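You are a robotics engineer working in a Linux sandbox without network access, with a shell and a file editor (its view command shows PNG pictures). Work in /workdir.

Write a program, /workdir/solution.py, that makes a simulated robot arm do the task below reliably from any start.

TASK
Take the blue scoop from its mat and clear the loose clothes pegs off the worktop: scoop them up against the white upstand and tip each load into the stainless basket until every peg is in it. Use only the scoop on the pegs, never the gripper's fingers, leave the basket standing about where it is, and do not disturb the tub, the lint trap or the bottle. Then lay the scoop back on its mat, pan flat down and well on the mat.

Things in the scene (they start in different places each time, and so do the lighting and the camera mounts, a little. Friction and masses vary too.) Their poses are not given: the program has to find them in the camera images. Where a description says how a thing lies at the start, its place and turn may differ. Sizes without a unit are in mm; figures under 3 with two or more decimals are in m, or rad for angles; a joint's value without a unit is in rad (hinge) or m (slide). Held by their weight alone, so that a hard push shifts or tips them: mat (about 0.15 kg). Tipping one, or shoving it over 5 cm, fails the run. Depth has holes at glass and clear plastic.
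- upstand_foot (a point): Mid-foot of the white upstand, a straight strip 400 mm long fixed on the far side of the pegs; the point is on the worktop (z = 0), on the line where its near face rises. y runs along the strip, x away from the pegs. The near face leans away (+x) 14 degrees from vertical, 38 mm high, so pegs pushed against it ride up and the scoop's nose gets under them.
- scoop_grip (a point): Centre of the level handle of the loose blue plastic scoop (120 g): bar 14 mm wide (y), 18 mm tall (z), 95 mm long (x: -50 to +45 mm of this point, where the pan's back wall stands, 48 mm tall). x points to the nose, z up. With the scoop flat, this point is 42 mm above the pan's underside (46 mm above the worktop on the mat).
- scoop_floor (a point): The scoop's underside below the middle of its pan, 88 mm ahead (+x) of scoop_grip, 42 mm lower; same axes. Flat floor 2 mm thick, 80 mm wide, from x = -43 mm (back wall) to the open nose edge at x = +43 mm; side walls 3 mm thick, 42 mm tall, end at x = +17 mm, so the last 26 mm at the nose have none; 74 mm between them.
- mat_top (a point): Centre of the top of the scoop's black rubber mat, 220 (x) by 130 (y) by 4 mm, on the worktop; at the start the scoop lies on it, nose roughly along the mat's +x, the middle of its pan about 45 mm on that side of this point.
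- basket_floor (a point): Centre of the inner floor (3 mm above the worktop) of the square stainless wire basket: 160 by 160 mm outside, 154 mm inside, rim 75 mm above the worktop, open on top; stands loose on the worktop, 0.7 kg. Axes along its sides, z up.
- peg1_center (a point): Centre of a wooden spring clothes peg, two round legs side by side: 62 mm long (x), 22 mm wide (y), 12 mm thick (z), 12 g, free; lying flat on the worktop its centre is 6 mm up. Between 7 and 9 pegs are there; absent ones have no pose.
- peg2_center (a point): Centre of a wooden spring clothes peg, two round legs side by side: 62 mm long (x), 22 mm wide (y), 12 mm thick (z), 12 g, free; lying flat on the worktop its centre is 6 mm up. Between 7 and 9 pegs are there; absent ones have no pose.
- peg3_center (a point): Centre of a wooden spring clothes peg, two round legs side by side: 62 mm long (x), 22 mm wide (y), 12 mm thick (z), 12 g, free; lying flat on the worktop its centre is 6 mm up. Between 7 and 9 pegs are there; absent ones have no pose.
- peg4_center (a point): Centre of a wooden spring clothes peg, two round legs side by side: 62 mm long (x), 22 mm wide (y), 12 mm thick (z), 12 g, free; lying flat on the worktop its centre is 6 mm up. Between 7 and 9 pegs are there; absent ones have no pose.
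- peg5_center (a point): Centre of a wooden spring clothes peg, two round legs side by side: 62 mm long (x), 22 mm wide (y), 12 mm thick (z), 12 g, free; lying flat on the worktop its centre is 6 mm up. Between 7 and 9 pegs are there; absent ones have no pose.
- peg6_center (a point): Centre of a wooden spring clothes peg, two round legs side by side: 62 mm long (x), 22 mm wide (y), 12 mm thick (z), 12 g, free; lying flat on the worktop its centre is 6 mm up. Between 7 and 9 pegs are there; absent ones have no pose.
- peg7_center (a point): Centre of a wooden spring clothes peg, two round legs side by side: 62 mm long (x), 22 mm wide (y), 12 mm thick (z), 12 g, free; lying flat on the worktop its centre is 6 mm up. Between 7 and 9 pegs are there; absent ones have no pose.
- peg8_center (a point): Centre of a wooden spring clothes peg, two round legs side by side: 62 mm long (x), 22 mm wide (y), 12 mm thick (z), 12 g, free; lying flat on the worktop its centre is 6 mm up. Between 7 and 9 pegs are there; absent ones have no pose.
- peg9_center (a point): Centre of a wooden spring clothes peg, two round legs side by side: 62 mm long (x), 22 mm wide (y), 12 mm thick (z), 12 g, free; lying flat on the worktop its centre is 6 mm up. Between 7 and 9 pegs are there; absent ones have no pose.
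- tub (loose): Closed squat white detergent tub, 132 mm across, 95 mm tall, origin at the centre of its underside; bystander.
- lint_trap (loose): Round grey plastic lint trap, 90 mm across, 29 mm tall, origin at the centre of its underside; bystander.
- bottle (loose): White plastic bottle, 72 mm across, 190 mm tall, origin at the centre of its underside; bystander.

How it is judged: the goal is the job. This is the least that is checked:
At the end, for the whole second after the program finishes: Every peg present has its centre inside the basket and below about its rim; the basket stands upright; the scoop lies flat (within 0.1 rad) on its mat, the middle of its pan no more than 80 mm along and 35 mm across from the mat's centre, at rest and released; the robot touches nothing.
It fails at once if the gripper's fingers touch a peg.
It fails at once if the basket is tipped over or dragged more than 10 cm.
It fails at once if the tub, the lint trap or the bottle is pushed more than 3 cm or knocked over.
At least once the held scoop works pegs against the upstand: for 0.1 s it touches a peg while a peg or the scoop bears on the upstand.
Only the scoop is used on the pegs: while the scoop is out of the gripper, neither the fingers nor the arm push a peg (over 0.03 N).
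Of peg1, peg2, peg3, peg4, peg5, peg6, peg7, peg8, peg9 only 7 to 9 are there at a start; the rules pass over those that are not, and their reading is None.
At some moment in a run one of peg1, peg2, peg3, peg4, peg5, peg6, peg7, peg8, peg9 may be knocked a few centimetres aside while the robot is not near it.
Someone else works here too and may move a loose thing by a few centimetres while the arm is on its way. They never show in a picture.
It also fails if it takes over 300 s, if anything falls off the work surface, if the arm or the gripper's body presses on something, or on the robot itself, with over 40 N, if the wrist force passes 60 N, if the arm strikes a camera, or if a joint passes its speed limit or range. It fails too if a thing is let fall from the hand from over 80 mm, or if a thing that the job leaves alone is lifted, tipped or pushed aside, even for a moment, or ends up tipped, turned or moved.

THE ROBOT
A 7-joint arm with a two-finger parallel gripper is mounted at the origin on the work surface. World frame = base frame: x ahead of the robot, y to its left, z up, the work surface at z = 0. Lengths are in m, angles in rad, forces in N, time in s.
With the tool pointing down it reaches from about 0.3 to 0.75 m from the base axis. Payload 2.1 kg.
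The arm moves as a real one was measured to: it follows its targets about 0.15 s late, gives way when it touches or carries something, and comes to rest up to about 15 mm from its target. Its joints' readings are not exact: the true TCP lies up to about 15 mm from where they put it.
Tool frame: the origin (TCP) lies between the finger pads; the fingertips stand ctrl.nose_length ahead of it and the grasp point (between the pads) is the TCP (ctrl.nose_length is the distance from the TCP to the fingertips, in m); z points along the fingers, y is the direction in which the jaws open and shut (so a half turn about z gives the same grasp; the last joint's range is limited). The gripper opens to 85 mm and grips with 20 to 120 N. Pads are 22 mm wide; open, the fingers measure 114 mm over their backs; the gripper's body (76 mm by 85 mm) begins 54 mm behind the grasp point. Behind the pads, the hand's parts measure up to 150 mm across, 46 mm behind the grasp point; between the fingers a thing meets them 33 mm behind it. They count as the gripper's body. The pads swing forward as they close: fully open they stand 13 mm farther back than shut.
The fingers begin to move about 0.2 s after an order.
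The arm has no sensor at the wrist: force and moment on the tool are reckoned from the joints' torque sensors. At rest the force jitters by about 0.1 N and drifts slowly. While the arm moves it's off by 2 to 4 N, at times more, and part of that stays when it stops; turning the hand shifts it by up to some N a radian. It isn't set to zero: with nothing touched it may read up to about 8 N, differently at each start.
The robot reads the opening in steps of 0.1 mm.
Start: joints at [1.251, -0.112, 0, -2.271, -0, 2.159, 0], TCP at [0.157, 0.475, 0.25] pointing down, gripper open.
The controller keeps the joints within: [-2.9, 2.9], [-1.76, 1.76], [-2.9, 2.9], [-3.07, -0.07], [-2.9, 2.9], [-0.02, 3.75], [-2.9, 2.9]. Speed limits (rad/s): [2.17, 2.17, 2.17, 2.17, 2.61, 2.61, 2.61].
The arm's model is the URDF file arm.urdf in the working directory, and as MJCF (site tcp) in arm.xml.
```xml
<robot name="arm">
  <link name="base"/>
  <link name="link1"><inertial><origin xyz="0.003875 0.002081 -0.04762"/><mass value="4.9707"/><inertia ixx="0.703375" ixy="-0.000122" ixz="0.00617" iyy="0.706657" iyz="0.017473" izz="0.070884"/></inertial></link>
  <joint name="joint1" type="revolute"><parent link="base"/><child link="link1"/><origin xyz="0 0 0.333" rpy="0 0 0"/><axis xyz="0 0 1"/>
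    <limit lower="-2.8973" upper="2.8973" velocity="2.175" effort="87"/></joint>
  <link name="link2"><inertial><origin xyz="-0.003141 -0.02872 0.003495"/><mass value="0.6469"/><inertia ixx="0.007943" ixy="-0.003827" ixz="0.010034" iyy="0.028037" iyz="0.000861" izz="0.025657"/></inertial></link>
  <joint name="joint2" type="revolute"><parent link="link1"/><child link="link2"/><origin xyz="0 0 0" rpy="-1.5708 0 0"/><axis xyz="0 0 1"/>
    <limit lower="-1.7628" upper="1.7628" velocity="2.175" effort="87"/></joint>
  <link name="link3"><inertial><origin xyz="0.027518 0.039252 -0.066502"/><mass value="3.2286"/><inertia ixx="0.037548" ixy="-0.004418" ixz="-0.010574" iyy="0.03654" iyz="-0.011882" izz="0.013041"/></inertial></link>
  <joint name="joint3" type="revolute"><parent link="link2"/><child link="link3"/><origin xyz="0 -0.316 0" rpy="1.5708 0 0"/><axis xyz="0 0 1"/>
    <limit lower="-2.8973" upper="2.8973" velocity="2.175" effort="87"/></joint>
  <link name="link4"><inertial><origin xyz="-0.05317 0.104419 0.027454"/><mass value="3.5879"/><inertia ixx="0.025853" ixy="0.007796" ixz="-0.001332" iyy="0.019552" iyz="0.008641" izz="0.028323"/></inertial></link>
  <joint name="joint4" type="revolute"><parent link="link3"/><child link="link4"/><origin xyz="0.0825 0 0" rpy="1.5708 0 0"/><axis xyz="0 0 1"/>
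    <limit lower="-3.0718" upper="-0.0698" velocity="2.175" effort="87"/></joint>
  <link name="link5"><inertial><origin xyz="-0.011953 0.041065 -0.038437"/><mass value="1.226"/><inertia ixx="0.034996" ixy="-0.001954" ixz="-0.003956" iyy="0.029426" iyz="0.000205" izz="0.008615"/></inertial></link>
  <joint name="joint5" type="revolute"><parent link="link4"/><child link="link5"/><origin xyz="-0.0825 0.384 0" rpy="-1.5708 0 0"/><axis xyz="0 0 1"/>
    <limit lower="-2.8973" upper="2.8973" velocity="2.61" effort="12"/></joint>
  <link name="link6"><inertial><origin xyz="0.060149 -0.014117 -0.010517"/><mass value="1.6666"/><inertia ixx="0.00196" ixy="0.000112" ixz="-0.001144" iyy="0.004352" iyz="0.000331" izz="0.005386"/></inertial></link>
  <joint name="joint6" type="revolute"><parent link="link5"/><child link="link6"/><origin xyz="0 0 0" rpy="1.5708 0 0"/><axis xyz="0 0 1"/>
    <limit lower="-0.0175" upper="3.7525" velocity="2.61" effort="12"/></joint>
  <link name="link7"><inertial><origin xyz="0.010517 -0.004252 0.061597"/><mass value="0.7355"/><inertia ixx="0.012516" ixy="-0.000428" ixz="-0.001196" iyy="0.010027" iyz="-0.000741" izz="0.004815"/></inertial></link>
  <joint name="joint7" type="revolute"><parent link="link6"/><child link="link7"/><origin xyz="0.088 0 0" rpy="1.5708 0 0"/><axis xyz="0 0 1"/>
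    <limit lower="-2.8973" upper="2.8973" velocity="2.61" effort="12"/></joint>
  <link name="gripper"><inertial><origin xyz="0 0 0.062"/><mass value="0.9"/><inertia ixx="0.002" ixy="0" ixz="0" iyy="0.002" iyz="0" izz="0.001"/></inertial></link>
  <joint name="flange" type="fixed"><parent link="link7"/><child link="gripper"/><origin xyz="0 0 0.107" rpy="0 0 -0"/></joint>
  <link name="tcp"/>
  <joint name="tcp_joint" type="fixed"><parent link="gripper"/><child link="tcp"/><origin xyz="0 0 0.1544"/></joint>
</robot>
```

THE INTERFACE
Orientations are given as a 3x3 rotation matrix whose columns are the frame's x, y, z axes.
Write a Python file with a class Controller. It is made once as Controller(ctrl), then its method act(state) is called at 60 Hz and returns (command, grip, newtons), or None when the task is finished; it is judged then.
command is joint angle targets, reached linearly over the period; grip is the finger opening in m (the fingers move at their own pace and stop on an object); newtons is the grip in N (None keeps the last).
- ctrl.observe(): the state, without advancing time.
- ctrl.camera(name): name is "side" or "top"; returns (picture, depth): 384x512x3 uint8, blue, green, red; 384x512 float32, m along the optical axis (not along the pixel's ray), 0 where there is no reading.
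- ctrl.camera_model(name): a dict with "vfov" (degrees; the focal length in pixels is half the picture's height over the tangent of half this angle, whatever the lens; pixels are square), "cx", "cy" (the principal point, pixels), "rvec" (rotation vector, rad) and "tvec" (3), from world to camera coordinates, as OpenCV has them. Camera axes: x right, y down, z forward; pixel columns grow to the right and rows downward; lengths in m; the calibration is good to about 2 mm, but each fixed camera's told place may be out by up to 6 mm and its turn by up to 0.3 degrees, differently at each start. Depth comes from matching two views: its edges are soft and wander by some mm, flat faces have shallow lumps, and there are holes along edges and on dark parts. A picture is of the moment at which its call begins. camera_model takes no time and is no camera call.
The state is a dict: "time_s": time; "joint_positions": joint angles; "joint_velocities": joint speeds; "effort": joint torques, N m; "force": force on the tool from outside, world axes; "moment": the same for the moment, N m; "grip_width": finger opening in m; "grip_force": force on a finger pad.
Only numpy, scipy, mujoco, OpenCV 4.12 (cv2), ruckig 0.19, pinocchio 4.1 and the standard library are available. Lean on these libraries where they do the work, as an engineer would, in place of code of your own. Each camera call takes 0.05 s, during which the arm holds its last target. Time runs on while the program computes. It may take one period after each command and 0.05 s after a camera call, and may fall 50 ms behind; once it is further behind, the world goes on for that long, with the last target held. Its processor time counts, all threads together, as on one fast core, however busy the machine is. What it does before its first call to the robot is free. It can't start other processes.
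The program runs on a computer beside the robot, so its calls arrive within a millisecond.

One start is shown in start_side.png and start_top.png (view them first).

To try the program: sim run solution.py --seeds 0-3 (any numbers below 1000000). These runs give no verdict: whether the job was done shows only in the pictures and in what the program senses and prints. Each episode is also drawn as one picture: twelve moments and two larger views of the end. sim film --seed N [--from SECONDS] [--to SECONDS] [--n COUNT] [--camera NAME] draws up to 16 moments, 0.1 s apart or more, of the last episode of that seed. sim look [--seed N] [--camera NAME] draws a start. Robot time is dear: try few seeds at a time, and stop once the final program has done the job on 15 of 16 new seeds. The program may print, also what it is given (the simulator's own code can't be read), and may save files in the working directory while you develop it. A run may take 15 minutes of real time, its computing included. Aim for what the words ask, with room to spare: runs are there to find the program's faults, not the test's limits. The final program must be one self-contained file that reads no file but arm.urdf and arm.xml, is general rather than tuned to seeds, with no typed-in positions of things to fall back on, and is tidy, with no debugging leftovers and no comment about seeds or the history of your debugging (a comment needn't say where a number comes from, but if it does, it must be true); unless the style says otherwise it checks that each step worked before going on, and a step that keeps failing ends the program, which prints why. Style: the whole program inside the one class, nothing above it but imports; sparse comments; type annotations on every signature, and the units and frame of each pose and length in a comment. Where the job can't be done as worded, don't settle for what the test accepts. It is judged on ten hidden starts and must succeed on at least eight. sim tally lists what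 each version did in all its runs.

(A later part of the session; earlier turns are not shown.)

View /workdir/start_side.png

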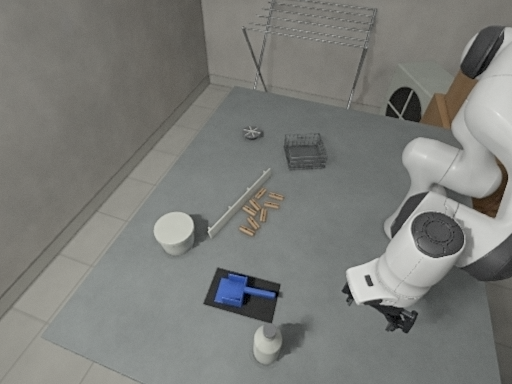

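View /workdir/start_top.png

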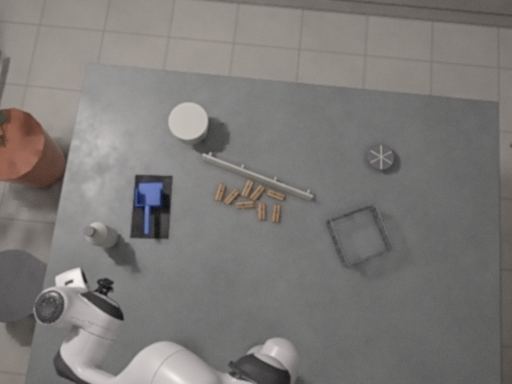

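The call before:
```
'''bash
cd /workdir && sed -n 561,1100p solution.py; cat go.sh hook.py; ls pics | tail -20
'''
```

```text
        return (points - spot[:2]) @ np.array([[c, -s], [s, c]])

    @staticmethod
    def out_of(spot: np.ndarray, points: np.ndarray) -> np.ndarray:
        """xy (m) in a spot's frame to world xy (m)."""
        c, s = np.cos(spot[2]), np.sin(spot[2])
        return points @ np.array([[c, s], [-s, c]]) + spot[:2]

    def advanced(self, spot: np.ndarray, distance: float) -> np.ndarray:
        """A spot moved a distance (m) along its own x axis."""
        return np.r_[self.out_of(spot, np.array([distance, 0.0])), spot[2]]

    @staticmethod
    def axes(pose: np.ndarray) -> np.ndarray:
        return Rotation.from_euler("ZYX", pose[3:]).as_matrix()

    def pose_at(self, spot: np.ndarray, z: float, pitch: float = 0.0) -> np.ndarray:
        """The pose at world height z (m) over a spot, its yaw wound so that the last joint turns least."""
        grip = self.out_of(spot, self.GRIP[:2])
        bearing = np.arctan2(grip[1], grip[0])
        return np.array([spot[0], spot[1], z, bearing + self.wrap(spot[2] - bearing), pitch, 0.0])

    def roomy(self, pose: np.ndarray) -> np.ndarray:
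        """Pitches a pose that points away from the robot nose down as far as the folded elbow needs."""
        least = 0.34  # m from the base axis to the wrist
        wrist = self.GRIP - 0.2614 * self.nose_axes[2]  # m, nose frame
        lever, upright = np.linalg.norm(wrist), np.arctan2(-wrist[0], wrist[2])
        along, across = self.into(pose[[0, 1, 3]], np.zeros(2))  # m, base axis in the nose's spot frame
        if abs(across) >= least or along >= 0:
            return pose
        offset = along + np.sqrt(least ** 2 - across ** 2)
        return np.r_[pose[:4], max(pose[4], upright + np.arcsin(np.clip(offset / lever, -1, 0.3))), pose[5]]

    def varied(self, **changes: float) -> np.ndarray:
        """The present reference pose with some entries replaced."""
        names = ("x", "y", "z", "yaw", "pitch", "roll")
        return np.array([changes.get(name, value) for name, value in zip(names, self.pose)])

    def grasp_pose(self, spot: np.ndarray, z: float, pitch: float = 0.0) -> np.ndarray:
        """As pose_at, but turned about the grip to keep the last joint in range; the shutting jaws do the rest."""
        grip = self.out_of(spot, self.GRIP[:2])  # m, world
        bearing = np.arctan2(grip[1], grip[0])
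        limit = np.interp(z, [0.0, self.CLEAR_Z], [2.92, 2.68])  # rad: low down, the elbow's swivel adds to it
        lean = 0.02 * (self.pose[3] - bearing)  # rad, favours the way the hand is already wound
        yaw = bearing + np.clip(lean + self.wrap(spot[2] - bearing - lean), -limit, limit)
        return self.pose_at(self.advanced(np.r_[grip, yaw], -self.GRIP[0]), z, pitch)

    def halfway(self, goal: np.ndarray) -> np.ndarray:
        """The pose midway to a goal on an arc about the base."""
        middle = (self.pose + goal) / 2
        middle[:2] *= (np.hypot(*self.pose[:2]) + np.hypot(*goal[:2])) / 2 / np.hypot(*middle[:2])
        return middle

    def raised(self) -> np.ndarray:
        """The pose above the present one from which the hand can swing over everything."""
        return self.grasp_pose(self.pose[[0, 1, 3]], self.CLEAR_Z, min(self.pose[4], 0.3))

    # ---- Arm ----

    def kinematics(self, q: np.ndarray) -> tuple[np.ndarray, np.ndarray, np.ndarray]:
        """Origin (m), axes and Jacobian of the nose frame, in the world."""
        self.data.qpos[:] = q
        mujoco.mj_kinematics(self.model, self.data)
        mujoco.mj_comPos(self.model, self.data)
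        tcp = self.data.site("tcp")
        tool = tcp.xmat.reshape(3, 3)
        point = tcp.xpos - tool @ self.nose_axes @ self.GRIP
        jacobian = np.zeros((6, 7))
        mujoco.mj_jac(self.model, self.data, jacobian[:3], jacobian[3:], point, self.model.body("gripper").id)
        return point + self.shift, tool @ self.nose_axes, jacobian

    def pose_of(self, q: np.ndarray) -> np.ndarray:
        point, axes, _ = self.kinematics(q)
        return np.r_[point, Rotation.from_matrix(axes).as_euler("ZYX")]

    def measured_pose(self) -> np.ndarray:
        return self.pose_of(self.state["joint_positions"])

    def solve(self, pose: np.ndarray, q: np.ndarray) -> np.ndarray | None:
        """Joint angles near q for a pose. The elbow stays upright unless the last joint nears its stop."""
        wanted = self.axes(pose)
        for _ in range(12):
            point, axes, jacobian = self.kinematics(q)
            error = np.r_[pose[:3] - point, cv2.Rodrigues(wanted @ axes.T)[0].ravel()]
            step = jacobian.T @ np.linalg.solve(jacobian @ jacobian.T + 1e-5 * np.eye(6), error)
            swivel = np.linalg.svd(jacobian)[2][-1]
            excess = q[6] - np.clip(q[6], -2.2, 2.2)
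            twist = swivel * [0, 0, 1.0, 0, 0.3, 0, 0]
            slope = twist @ (q + step) + 4 * swivel[6] * excess ** 3
            curvature = twist @ swivel + 12 * (swivel[6] * excess) ** 2 + 0.01
            step -= swivel * slope / curvature
            size = abs(step).max()
            q = q + step * min(1.0, 0.3 / max(size, 1e-9))
            if size < 2e-4:
                break
        low, high = self.model.jnt_range.T
        return q if abs(error).max() < 2e-3 and np.all((q > low + 0.06) & (q < high - 0.06)) else None

    def joint_path(self, poses: np.ndarray) -> np.ndarray | None:
        """Joint angles from here through a series of poses, or None if one is out of reach."""
        joints = [self.q]
        for pose in poses:
            joints.append(self.solve(pose, joints[-1]))
            if joints[-1] is None:
                return None
        return np.array(joints)

    def servo(self, pose: np.ndarray, gain: float = 2.5,
              bearing: float | None = None) -> tuple[np.ndarray, float, float]:
        """One period's command. Given the force bearing on the nose (N, up), that is regulated instead of height."""
        q = self.solve(pose, self.q)
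        if q is None:
            raise RuntimeError(f"pose {pose.round(2)} is out of reach")
        velocity = (q - self.q) / self.DT
        acceleration = np.clip((q - 2 * self.trail[-2] + self.trail[-4]) / (2 * self.DT) ** 2, -5, 5)
        lift = self.kinematics(q)[2][2]
        jacobian, inertial = np.zeros((6, 7)), np.zeros(7)
        mujoco.mj_jacSite(self.model, self.data, jacobian[:3], jacobian[3:], self.model.site("tcp").id)
        mujoco.mj_makeM(self.model, self.data)
        mujoco.mj_mulM(self.model, self.data, inertial, acceleration)
        stiffness, damping = (joints + jacobian.T @ tool @ jacobian for joints, tool in (self.STIFFNESS, self.DAMPING))
        error = self.trail[0] - self.state["joint_positions"]
        correction = stiffness @ error
        if bearing is None:
            self.press *= 0.85
        else:
            self.press = np.clip(self.press + 3.0 * (self.PRESS - bearing) * self.DT, -3.0, 8.0)
            correction -= lift * (lift @ error) / (lift @ np.linalg.solve(stiffness, lift))
        self.bias = np.clip(self.bias + gain * correction * self.DT, -5.0, 5.0)
        friction = self.FRICTION * np.tanh(velocity / 0.015)
        torque = inertial + damping @ velocity + friction + self.bias - self.press * lift
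        self.q, self.pose = q, pose.copy()
        self.trail.append(q)
        low, high = self.model.jnt_range.T
        return np.clip(q + np.linalg.solve(stiffness, torque), low + 0.02, high - 0.02), self.opening, self.SQUEEZE

    def hold(self, seconds: float, gain: float = 4.0) -> Generator:
        for _ in range(round(seconds / self.DT)):
            yield self.servo(self.pose, gain=gain)

    def trajectory(self, goals: tuple[np.ndarray, ...], pace: float) -> np.ndarray:
        """Poses, one a period, along straight legs through the goals; the legs overlap to round the corners."""
        speeds = pace * np.array([0.35, 0.35, 0.3, 1.2, 1.0, 1.0])  # m/s and rad/s
        steps = np.zeros((0, 6))
        for first, last in zip((self.pose, *goals), goals):
            request, leg = ruckig.InputParameter(6), ruckig.Trajectory(6)
            request.current_position, request.target_position = first.tolist(), last.tolist()
            request.max_velocity, request.max_acceleration, request.max_jerk = np.outer([1, 2.5, 12], speeds).tolist()
            request.synchronization = ruckig.Synchronization.Phase
            ruckig.Ruckig(6).calculate(request, leg)
            times = np.linspace(0, leg.duration, int(leg.duration / self.DT) + 2)
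            more = np.diff([leg.at_time(time)[0] for time in times], axis=0)
            overlap = min(30, len(steps) // 2, len(more) // 2)
            steps[len(steps) - overlap:] += more[:overlap]
            steps = np.vstack([steps, more[overlap:]])
        return self.pose + steps.cumsum(axis=0)

    def move(self, *goals: np.ndarray, pace: float = 1.0, guard: float = np.inf) -> Generator:
        """Moves through poses; stops and returns False if the force changes by more than guard (N)."""
        poses = np.vstack([self.pose, self.trajectory(goals, pace)])
        joints = self.joint_path(poses[::6])
        if joints is None:
            raise RuntimeError(f"the way to pose {goals[-1].round(2)} is out of reach")
        stretch = max(abs(np.diff(joints, axis=0)).max() / (6 * self.DT) / self.JOINT_SPEED, 1.0)
        path = CubicSpline(np.linspace(0, 1, len(poses)), poses)
        free = self.force
        for pose in path(np.linspace(0, 1, round(stretch * len(poses)))[1:]):
            yield self.servo(pose)
            if np.linalg.norm(self.force - free) > guard:
                return False
        return True

    # ---- Cameras ----

    def read_camera(self, name: str) -> dict:
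        told = self.ctrl.camera_model(name)
        rotation = cv2.Rodrigues(np.asarray(told["rvec"], float))[0]  # world to camera
        focal = 192 / np.tan(np.radians(told["vfov"]) / 2)  # pixels
        principal = np.array([told["cx"], told["cy"]])
        pixels = np.stack(np.meshgrid(np.arange(512), np.arange(384)), axis=-1)
        rays = np.dstack([(pixels - principal) / focal, np.ones((384, 512))])
        origin = -rotation.T @ told["tvec"]  # m, world
        return {"rotation": rotation, "origin": origin, "focal": focal, "principal": principal,
                "rays": rays, "worktop": np.ones(3)}

    def look(self, frames: int) -> list[dict]:
        """The top and side views, each averaged over some frames; colours are relative to the worktop's."""
        views = []
        for name, camera in self.cameras.items():
            pictures, depths = zip(*(self.ctrl.camera(name) for _ in range(frames)))
            count = np.count_nonzero(depths, axis=0)
            depth = np.sum(depths, axis=0) / np.maximum(count, 1)
            points = (camera["rays"] * depth[..., None]) @ camera["rotation"] + camera["origin"]  # m, world
            height = np.where(count > 0, points[..., 2], -1.0).astype(np.float32)
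            height = np.where(count > 0, height, np.maximum(cv2.dilate(height, np.ones((3, 3))), 0))
            blue, green, red = cv2.split((np.mean(pictures, axis=0) / camera["worktop"]).astype(np.float32))
            views.append({"camera": camera, "points": points, "valid": count > 0, "height": height,
                          "picture": pictures[0], "light": (blue + green + red) / 3, "blue": blue - red,
                          "wood": (red - blue) / (cv2.GaussianBlur(red + blue, (0, 0), 2.5) + 0.3)})
        return views

    @staticmethod
    def project(camera: dict, points: np.ndarray) -> np.ndarray:
        """World points (m) to pixels."""
        local = (points - camera["origin"]) @ camera["rotation"].T
        return (local[..., :2] / local[..., 2:] * camera["focal"] + camera["principal"]).astype(np.float32)

    @staticmethod
    def grid(centre: np.ndarray | None, reach: float, cell: float) -> np.ndarray:
        """World xy (m) of square cells (m) within reach (m) of a centre, or over the arm's whole range."""
        low, high = ((0.1, -0.75), (0.92, 0.75)) if centre is None else (centre[:2] - reach, centre[:2] + reach)
        return np.stack(np.mgrid[low[0]:high[0]:cell, low[1]:high[1]:cell], axis=-1)

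    def plan_view(self, view: dict, image: np.ndarray, grid: np.ndarray, z: float) -> np.ndarray:
        """Samples an image on a grid at world height z (m)."""
        pixels = self.project(view["camera"], np.dstack([grid, np.full(grid.shape[:2], z)]))
        return cv2.remap(image.astype(np.float32), pixels, None, cv2.INTER_LINEAR)

    def level_camera(self, view: dict) -> None:
        camera, points = view["camera"], view["points"]
        near = view["valid"] & np.all(abs(points - [0.5, 0.0, 0.0]) < [0.35, 0.6, 0.025], axis=-1)
        cloud = points[near][::5]
        design = np.c_[cloud[:, :2], np.ones(len(cloud))]
        keep = np.ones(len(cloud), bool)
        for _ in range(4):
            plane = np.linalg.lstsq(design[keep], cloud[keep, 2], rcond=None)[0]
            residual = cloud[:, 2] - design @ plane
            keep = abs(residual) < 2.5 * residual[keep].std()
        turn = Rotation.from_rotvec([-plane[1], plane[0], 0.0]).as_matrix()
        camera["origin"][2] = -np.mean((cloud[keep] - camera["origin"]) @ turn[2])
        camera["rotation"] = camera["rotation"] @ turn.T
        camera["worktop"] = view["picture"][near][::5][keep].mean(axis=0)

    def align_cameras(self, views: list[dict]) -> None:
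        """Shifts both cameras to agree on where the pegs are."""
        grid = self.grid(self.upstand, 0.26, 0.002)
        top, side = (self.plan_view(view, self.peg_cover(view)[..., 0], grid, 0.007) for view in views)
        scores = cv2.matchTemplate(side, top[15:-15, 15:-15], cv2.TM_CCORR)
        offset = 0.002 * (np.array(np.unravel_index(scores.argmax(), scores.shape)) - 15)  # m, world
        views[0]["camera"]["origin"][:2] += offset / 2
        views[1]["camera"]["origin"][:2] -= offset / 2

    # ---- Finding things ----

    def paint(self, grid: np.ndarray, spot: np.ndarray, shape: list[tuple]) -> np.ndarray:
        """Draws rectangles (centre x, half length, half width, weight; m, spot's frame) on a grid."""
        cell = grid[1, 0, 0] - grid[0, 0, 0]
        local = self.into(spot, grid)
        image = np.zeros(grid.shape[:2], np.float32)
        for x, half_x, half_y, weight in shape:
            inset = np.minimum(half_x - abs(local[..., 0] - x), half_y - abs(local[..., 1]))
            image += weight * np.clip(inset / cell + 0.5, 0, 1)
        return image

    def stencils(self, shape: list[tuple], cell: float, yaws: np.ndarray) -> dict[float, np.ndarray]:
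        reach = int(max(np.hypot(abs(x) + half_x, half_y) for x, half_x, half_y, _ in shape) / cell) + 1
        patch = cell * np.stack(np.mgrid[-reach:reach + 1, -reach:reach + 1], axis=-1)
        return {yaw: self.paint(patch, np.array([0, 0, yaw]), shape) for yaw in yaws}

    @staticmethod
    def match(evidence: np.ndarray, grid: np.ndarray, stencils: dict[float, np.ndarray]) -> tuple[np.ndarray, float]:
        """The spot at which a shape fits the evidence best, and its score (1 is perfect)."""
        best = np.zeros(3), -np.inf
        for yaw, stencil in stencils.items():
            scores = cv2.filter2D(evidence.astype(np.float32), -1, stencil, borderType=cv2.BORDER_CONSTANT)
            _, score, _, (column, row) = cv2.minMaxLoc(scores / stencil[stencil > 0].sum())
            if score > best[1]:
                best = np.r_[grid[row, column], yaw], score
        return best

    def find_upstand(self, views: list[dict]) -> np.ndarray:
        """The spot of the upstand's mid-foot, x pointing away from the pegs."""
        grid = self.grid(None, 0.0, 0.005)
        raised = self.plan_view(views[0], abs(views[0]["height"] - 0.035) < 0.015, grid, 0.033)
        shape = [(0, 0.008, 0.2, 2.0), (0, 0.03, 0.22, -1.0)]  # m, about the crest's middle
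        spot, score = self.match(raised, grid, self.stencils(shape, 0.005, np.arange(-1.5, 1.5, 0.04)))
        if score < 0.3:
            raise RuntimeError("cannot find the upstand")
        crest = np.vstack([view["points"][view["valid"] & (abs(view["height"] - 0.036) < 0.012)] for view in views])
        local = self.into(spot, crest[:, :2])
        local = local[np.all(abs(local) < [0.02, 0.19], axis=1)]
        slope, offset = np.polyfit(local[:, 1], local[:, 0], 1)
        foot = np.array([offset - 0.009, 0.0])  # m, matched frame: the crest lies behind the foot
        return np.r_[self.out_of(spot, foot), spot[2] - np.arctan(slope)]

    def find_basket(self, views: list[dict], near: np.ndarray | None = None) -> np.ndarray | None:
        grid = self.grid(near, 0.2, 0.004)
        evidence = np.zeros(grid.shape[:2])
        for view, weight in zip(views, (0.65, 0.35)):
            rim = np.clip((view["height"] - 0.015) / 0.035, 0, 1) * (view["height"] < 0.085)
            evidence += weight * self.plan_view(view, rim, grid, 0.068)
        # A raised square ring with low ground on both sides: m, basket frame.
        shape = [(0, 0.1, 0.1, -0.4), (0, 0.085, 0.085, 1.4), (0, 0.072, 0.072, -1.3), (0, 0.05, 0.05, 0.3)]
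        spot, score = self.match(evidence, grid, self.stencils(shape, 0.004, np.arange(0, np.pi / 2, 0.05)))
        return spot if score > 0.2 else None

    def find_clutter(self, view: dict) -> np.ndarray:
        """World points (m) on the bystanders: things too broad to be upstand, basket or scoop, below the hand."""
        mask = ((view["height"] > 0.018) & (view["height"] < 0.205)).astype(np.uint8)
        mask = cv2.morphologyEx(mask, cv2.MORPH_OPEN, cv2.getStructuringElement(cv2.MORPH_ELLIPSE, (15, 15)))
        points = view["points"][(mask > 0) & view["valid"]][::3]
        return points[np.all(abs(points[:, :2] - [0.6, 0.0]) < [0.35, 0.7], axis=1)]

    def find_mat(self, views: list[dict], near: np.ndarray | None = None) -> np.ndarray | None:
        grid = self.grid(near, 0.2, 0.004)
        evidence = np.zeros(grid.shape[:2])
        for view in views:
            dark = np.clip((0.62 - view["light"]) / 0.2, -1, 1)
            dark *= (abs(view["height"]) < 0.02) & (view["blue"] < 0.15)
            evidence += self.plan_view(view, dark, grid, self.MAT_TOP) / 2
        stencils = self.stencils([(0, 0.11, 0.065, 1.0)], 0.004, np.arange(0, np.pi, 0.06))
        spot, score = self.match(evidence, grid, stencils)
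        return spot if score > 0.15 else None

    def find_scoop(self, views: list[dict]) -> np.ndarray | None:
        """The spot of the nose of the scoop lying on its mat."""
        blue = np.vstack([view["points"][(view["blue"] > 0.2) & (abs(view["points"][..., 2] - 0.03) < 0.04)]
                          for view in views])  # m, world
        if len(blue) < 100:
            return None
        grid = self.grid(np.median(blue, axis=0), 0.16, 0.004)
        evidence = KDTree(blue[:, :2]).query(grid)[0] < 0.005
        shape = [(0.0, 0.043, 0.04, 1.0), (-0.09, 0.047, 0.008, 2.5)]  # m, about the middle of the pan
        pan = self.match(evidence, grid, self.stencils(shape, 0.004, np.arange(-np.pi, np.pi, 0.1)))[0]
        pose = self.fit_scoop(views, self.pose_at(self.advanced(pan, 0.043), self.MAT_TOP), held=False)
        return None if pose is None else pose[[0, 1, 3]]

    def outline(self, camera: dict, pose: np.ndarray, boxes: np.ndarray, pixels: np.ndarray) -> np.ndarray:
        """How far (pixels) each pixel lies outside the picture of some boxes (m, nose frame) at a pose."""
        axes, distances = self.axes(pose), []
        picks = np.indices((2, 2, 2)).reshape(3, -1).T
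        for low, high in boxes:
            corners = np.where(picks, high, low) @ axes.T + pose[:3]
            hull = cv2.convexHull(self.project(camera, corners))[:, 0]
            edges = np.roll(hull, -1, axis=0) - hull
            normals = edges[:, ::-1] * [1, -1] / np.linalg.norm(edges, axis=1, keepdims=True)
            distances.append((normals @ pixels.T - np.sum(normals * hull, axis=1)[:, None]).max(axis=0))
        return np.min(distances, axis=0)

    def fit_scoop(self, views: list[dict], guess: np.ndarray, held: bool) -> np.ndarray | None:
        """Adjusts a pose's x, y and, unless held, yaw until the scoop's outline covers the blue in both views."""
        samples = []
        for view in views:
            camera = view["camera"]
            middle = self.project(camera, guess[:3] + self.axes(guess) @ [-0.08, 0, 0.02]).astype(int)
            pixels = np.clip(np.mgrid[-45:46, -45:46].reshape(2, -1).T + middle, 0, [511, 383])
            blocked = (view["height"] > guess[2] + 0.085) | (view["wood"] > 0.1)
            usable = cv2.dilate(blocked.astype(np.uint8), np.ones((5, 5)))[pixels[:, 1], pixels[:, 0]] == 0
            usable &= self.outline(camera, guess, self.SCOOP, pixels) < 12
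            if held:
                usable &= self.outline(camera, guess, self.FINGERS[None], pixels) > 1
            pixels = pixels[usable]
            cover = np.clip(view["blue"] / np.maximum(cv2.dilate(view["blue"], np.ones((5, 5))), 0.3), 0, 1)
            samples.append((camera, pixels, expit(10 * (cover[pixels[:, 1], pixels[:, 0]] - 0.45))))

        def adjusted(change: np.ndarray) -> np.ndarray:
            return guess + [change[0], change[1], 0, 0 if held else 10 * change[2], 0, 0]

        def misfit(values: np.ndarray, blur: float) -> np.ndarray:
            return np.concatenate([expit(-self.outline(camera, adjusted(values - 1), self.SCOOP, pixels) / blur) - cover
                                   for camera, pixels, cover in samples])

        area = sum(cover.sum() for _, _, cover in samples)  # pixels
        if area < 150:
            return None
        values = np.ones(2 if held else 3)  # centred on 1 because the difference step is relative
        for blur in (1.5, 0.4):
            fit = least_squares(misfit, values, diff_step=3e-4, x_scale=0.01, xtol=3e-5, max_nfev=15, args=(blur,))
            values = fit.x
        return adjusted(values - 1) if 2 * fit.cost < 0.25 * area else None

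    @staticmethod
    def peg_cover(view: dict) -> np.ndarray:
        """Two measures of how much of each pixel is a low-lying peg: by colour and brightness, and by colour."""
        # Colour is blurred in the pictures, so brightness has to tell neighbouring pegs apart.
        contrast = view["light"] / (cv2.GaussianBlur(view["light"], (0, 0), 4.0) + 1e-3)
        tint = np.clip((view["wood"] - 0.06) / 0.05, 0, 1) * (abs(view["height"] - 0.015) < 0.04)
        return np.dstack([tint * np.clip((contrast - 0.9) / 0.14, 0, 1), tint])

    def loaded(self) -> bool:
        """Whether either camera shows wood in the raised pan."""
        pose = self.measured_pose()
        local = np.stack(np.mgrid[-0.086:0.01:0.002, -0.04:0.04:0.002], axis=-1)  # m, nose frame
        points = np.dstack([local, np.full(local.shape[:2], 0.01)]) @ self.axes(pose).T + pose[:3]  # m, world
        for view in self.look(1):
            wood = ((view["wood"] > 0.03) & (view["height"] > pose[2] - 0.05)).astype(np.float32)
            if cv2.remap(wood, self.project(view["camera"], points), None, cv2.INTER_LINEAR).sum() > 30:
                return True
        return False

    def hidden(self, view: dict) -> bool:
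        """Whether the arm hides the strip of worktop before the upstand."""
        strip = self.out_of(self.upstand, np.stack(np.mgrid[-0.18:0.02:0.01, -0.2:0.2:0.01], axis=-1))
        return bool(self.plan_view(view, view["height"] > 0.09, strip, 0.0).sum() > 2)

    def find_pegs(self, views: list[dict]) -> np.ndarray:
        """The spots of the pegs outside the basket, one to a row."""
        grid = self.grid(None, 0.0, 0.002)
        top, side = (self.plan_view(view, self.peg_cover(view), grid, 0.007) for view in views)
        # Pegs heaped in the basket seem to lie beyond its far wall, the more so from the side.
        seen_at = self.plan_view(views[0], views[0]["points"], grid, 0.007)[..., :2]  # m, world
        from_basket = abs(self.into(self.basket, grid)).max(axis=-1)  # m
        top[(from_basket < 0.082) | (abs(self.into(self.basket, seen_at)).max(axis=-1) < 0.082)] = 0
        side[from_basket < 0.16] = 0
        cover = np.where(self.plan_view(views[0], views[0]["height"], grid, 0.007)[..., None] > 0.055, side, top)
        count, labels, boxes, _ = cv2.connectedComponentsWithStats((cover[..., 1] > 0.3).astype(np.uint8))
        pegs = []
        for label in range(1, count):
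            left, upper, width, height, area = boxes[label]
            if area > 80:
                crop = np.s_[max(upper - 8, 0):upper + height + 8, max(left - 8, 0):left + width + 8]
                pegs += self.split_pegs(cover[crop] * (labels[crop] == label)[..., None], grid[crop])
        return np.reshape(pegs, (-1, 3))

    def split_pegs(self, cover: np.ndarray, grid: np.ndarray) -> list[np.ndarray]:
        """The spots of the pegs that make up one patch of peg_cover on a 2 mm grid."""
        shape = [(0, 0.031, 0.011, 1.0)]  # m, peg frame
        stencils = self.stencils(shape, 0.002, np.arange(0, np.pi, np.pi / 24))
        spots, drawn = [], np.zeros((9, *grid.shape[:2]))

        def fit(index: int, measure: int, margin: int, least: float) -> bool:
            """Fits one peg to what the others, widened by a margin (cells), leave, if it scores over least."""
            others = cv2.dilate(np.delete(drawn, index, axis=0).max(axis=0), np.ones((2 * margin + 1,) * 2))
            spot, score = self.match(cover[..., measure] * (1 - others), grid, stencils)
            if score > least:
                spots[index:index + 1], drawn[index] = [spot], self.paint(grid, spot, shape)
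            return score > least

        while len(spots) < 9 and fit(len(spots), 0, 0, 0.42):
            pass
        for index in 2 * list(range(len(spots))):
            fit(index, 0, 0, 0.42)
        # A peg on edge or in shadow shows by its colour alone.
        while len(spots) < 9 and fit(len(spots), 1, 2, 0.27 if spots else 0.15):
            pass
        return spots
cat solution.py hook.py > dev.py; sim run dev.py --seeds $1 > out.txt 2>&1
python - <<'P'
import re,os
t=open('out.txt').read()
for s,k in re.findall(r'seed (\d+):.*?key (\d+)',t,re.S):
    if os.path.exists(f'd/r{k}.pkl'):os.rename(f'd/r{k}.pkl',f'd/run{s}.pkl')
print(t)
P

import pickle,time as _t
np.set_printoptions(precision=3,suppress=True,linewidth=200)
Base=Controller
class Controller(Base):
    def __init__(s,c):
        s.L=[];s.S=[];s.PG=[];s.tag='';s.key=int(abs(c.camera_model('top')['tvec'][0])*1e7)%100000
        super().__init__(c);print('key',s.key)
    def p(s,*a): print('%.1f'%s.state['time_s'],*a)
    def act(s,st):
        r=super().act(st)
        g=s.steps;n=[]
        while g is not None: n.append(g.gi_code.co_name);g=g.gi_yieldfrom
        s.L.append((st['time_s'],'/'.join(dict.fromkeys(n[1:])),s.pose.copy(),s.measured_pose(),st['force'],st['moment'],st['grip_width'],st['joint_positions'],s.bias.copy(),st['joint_velocities']))
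        if r is None:
            s.snap('end');V=s.look(2);s.track_basket(V);sc=Base.find_scoop(s,V);m=Base.find_mat(s,V)
            s.p('END basket',Base.find_basket(s,V),'pegs',len(Base.find_pegs(s,V)),'pan on mat',None if sc is None or m is None else s.into(m,s.out_of(sc,np.array([-.043,0]))))
            pickle.dump(dict(L=s.L,S=s.S,PG=s.PG,up=s.upstand,bk=s.basket,cams={k:{a:b for a,b in v.items() if a!='rays'} for k,v in s.cameras.items()}),open(f'd/r{s.key}.pkl','wb'))
        return r
    def snap(s,tag): s.S.append((s.state['time_s'],tag,s.measured_pose(),s.ctrl.camera('top')[0],s.ctrl.camera('side')[0]))
    def find_pegs(s,V):
        r=super().find_pegs(V);s.p('pegs',len(r),np.c_[s.into(s.upstand,r[:,:2])*1e3,np.degrees(r[:,2]-s.upstand[2])%180].round().astype(int).tolist())
        s.PG.append((s.state['time_s'],r,V[0]['picture'],V[1]['picture']));return r
    def find_basket(s,V,near=None):
        r=super().find_basket(V,near)
        if r is None or np.hypot(*(r-s.basket)[:2])>.007:s.p('basket',r)
        return r
    def find_mat(s,V,near=None): r=super().find_mat(V,near);s.p('mat',r);return r
    def find_scoop(s,V): r=super().find_scoop(V);s.p('scoop',r);return r
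    def fit_scoop(s,V,g,held):
        r=super().fit_scoop(V,g,held)
        if held:s.p('sight',None if r is None else r-g,'shift',s.shift)
        return r
    def stroke(s,st,*a):
        s.p('stroke',s.into(s.upstand,st[:2]),round(st[2]-s.upstand[2],2));r=yield from super().stroke(st,*a);return r
    def lift_load(s,*a):
        r=yield from super().lift_load(*a);return r
    def stand_aside(s,*a,**k):
        s.p('aside');yield from super().stand_aside(*a,**k)
    def move(s,*a,**k):
        r=yield from super().move(*a,**k)
        if not r:s.p('GUARD',s.L[-1][1],s.pose)
        return r
    def turn_in_grip(s,t): s.p('  turn',t);super().turn_in_grip(t)
    def loaded(s):
        r=super().loaded();s.snap('load%d'%r);s.p('  loaded',r);return r
    def push(s,f):
        r=yield from super().push(f);s.p('  push gap %.3f'%r);return r
    def rake(s,st,l):
        s.p('rake',s.into(s.upstand,st[:2]),round(st[2]-s.upstand[2],2),round(l,3));yield from super().rake(st,l)
look_34.png
look_35.png
look_36.png
look_37.png
look_38.png
look_39.png
look_4.png
look_40.png
look_41.png
look_42.png
look_43.png
look_44.png
look_45.png
look_46.png
look_5.png
look_6.png
look_7.png
look_8.png
look_9.png
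part_0_0.png
```

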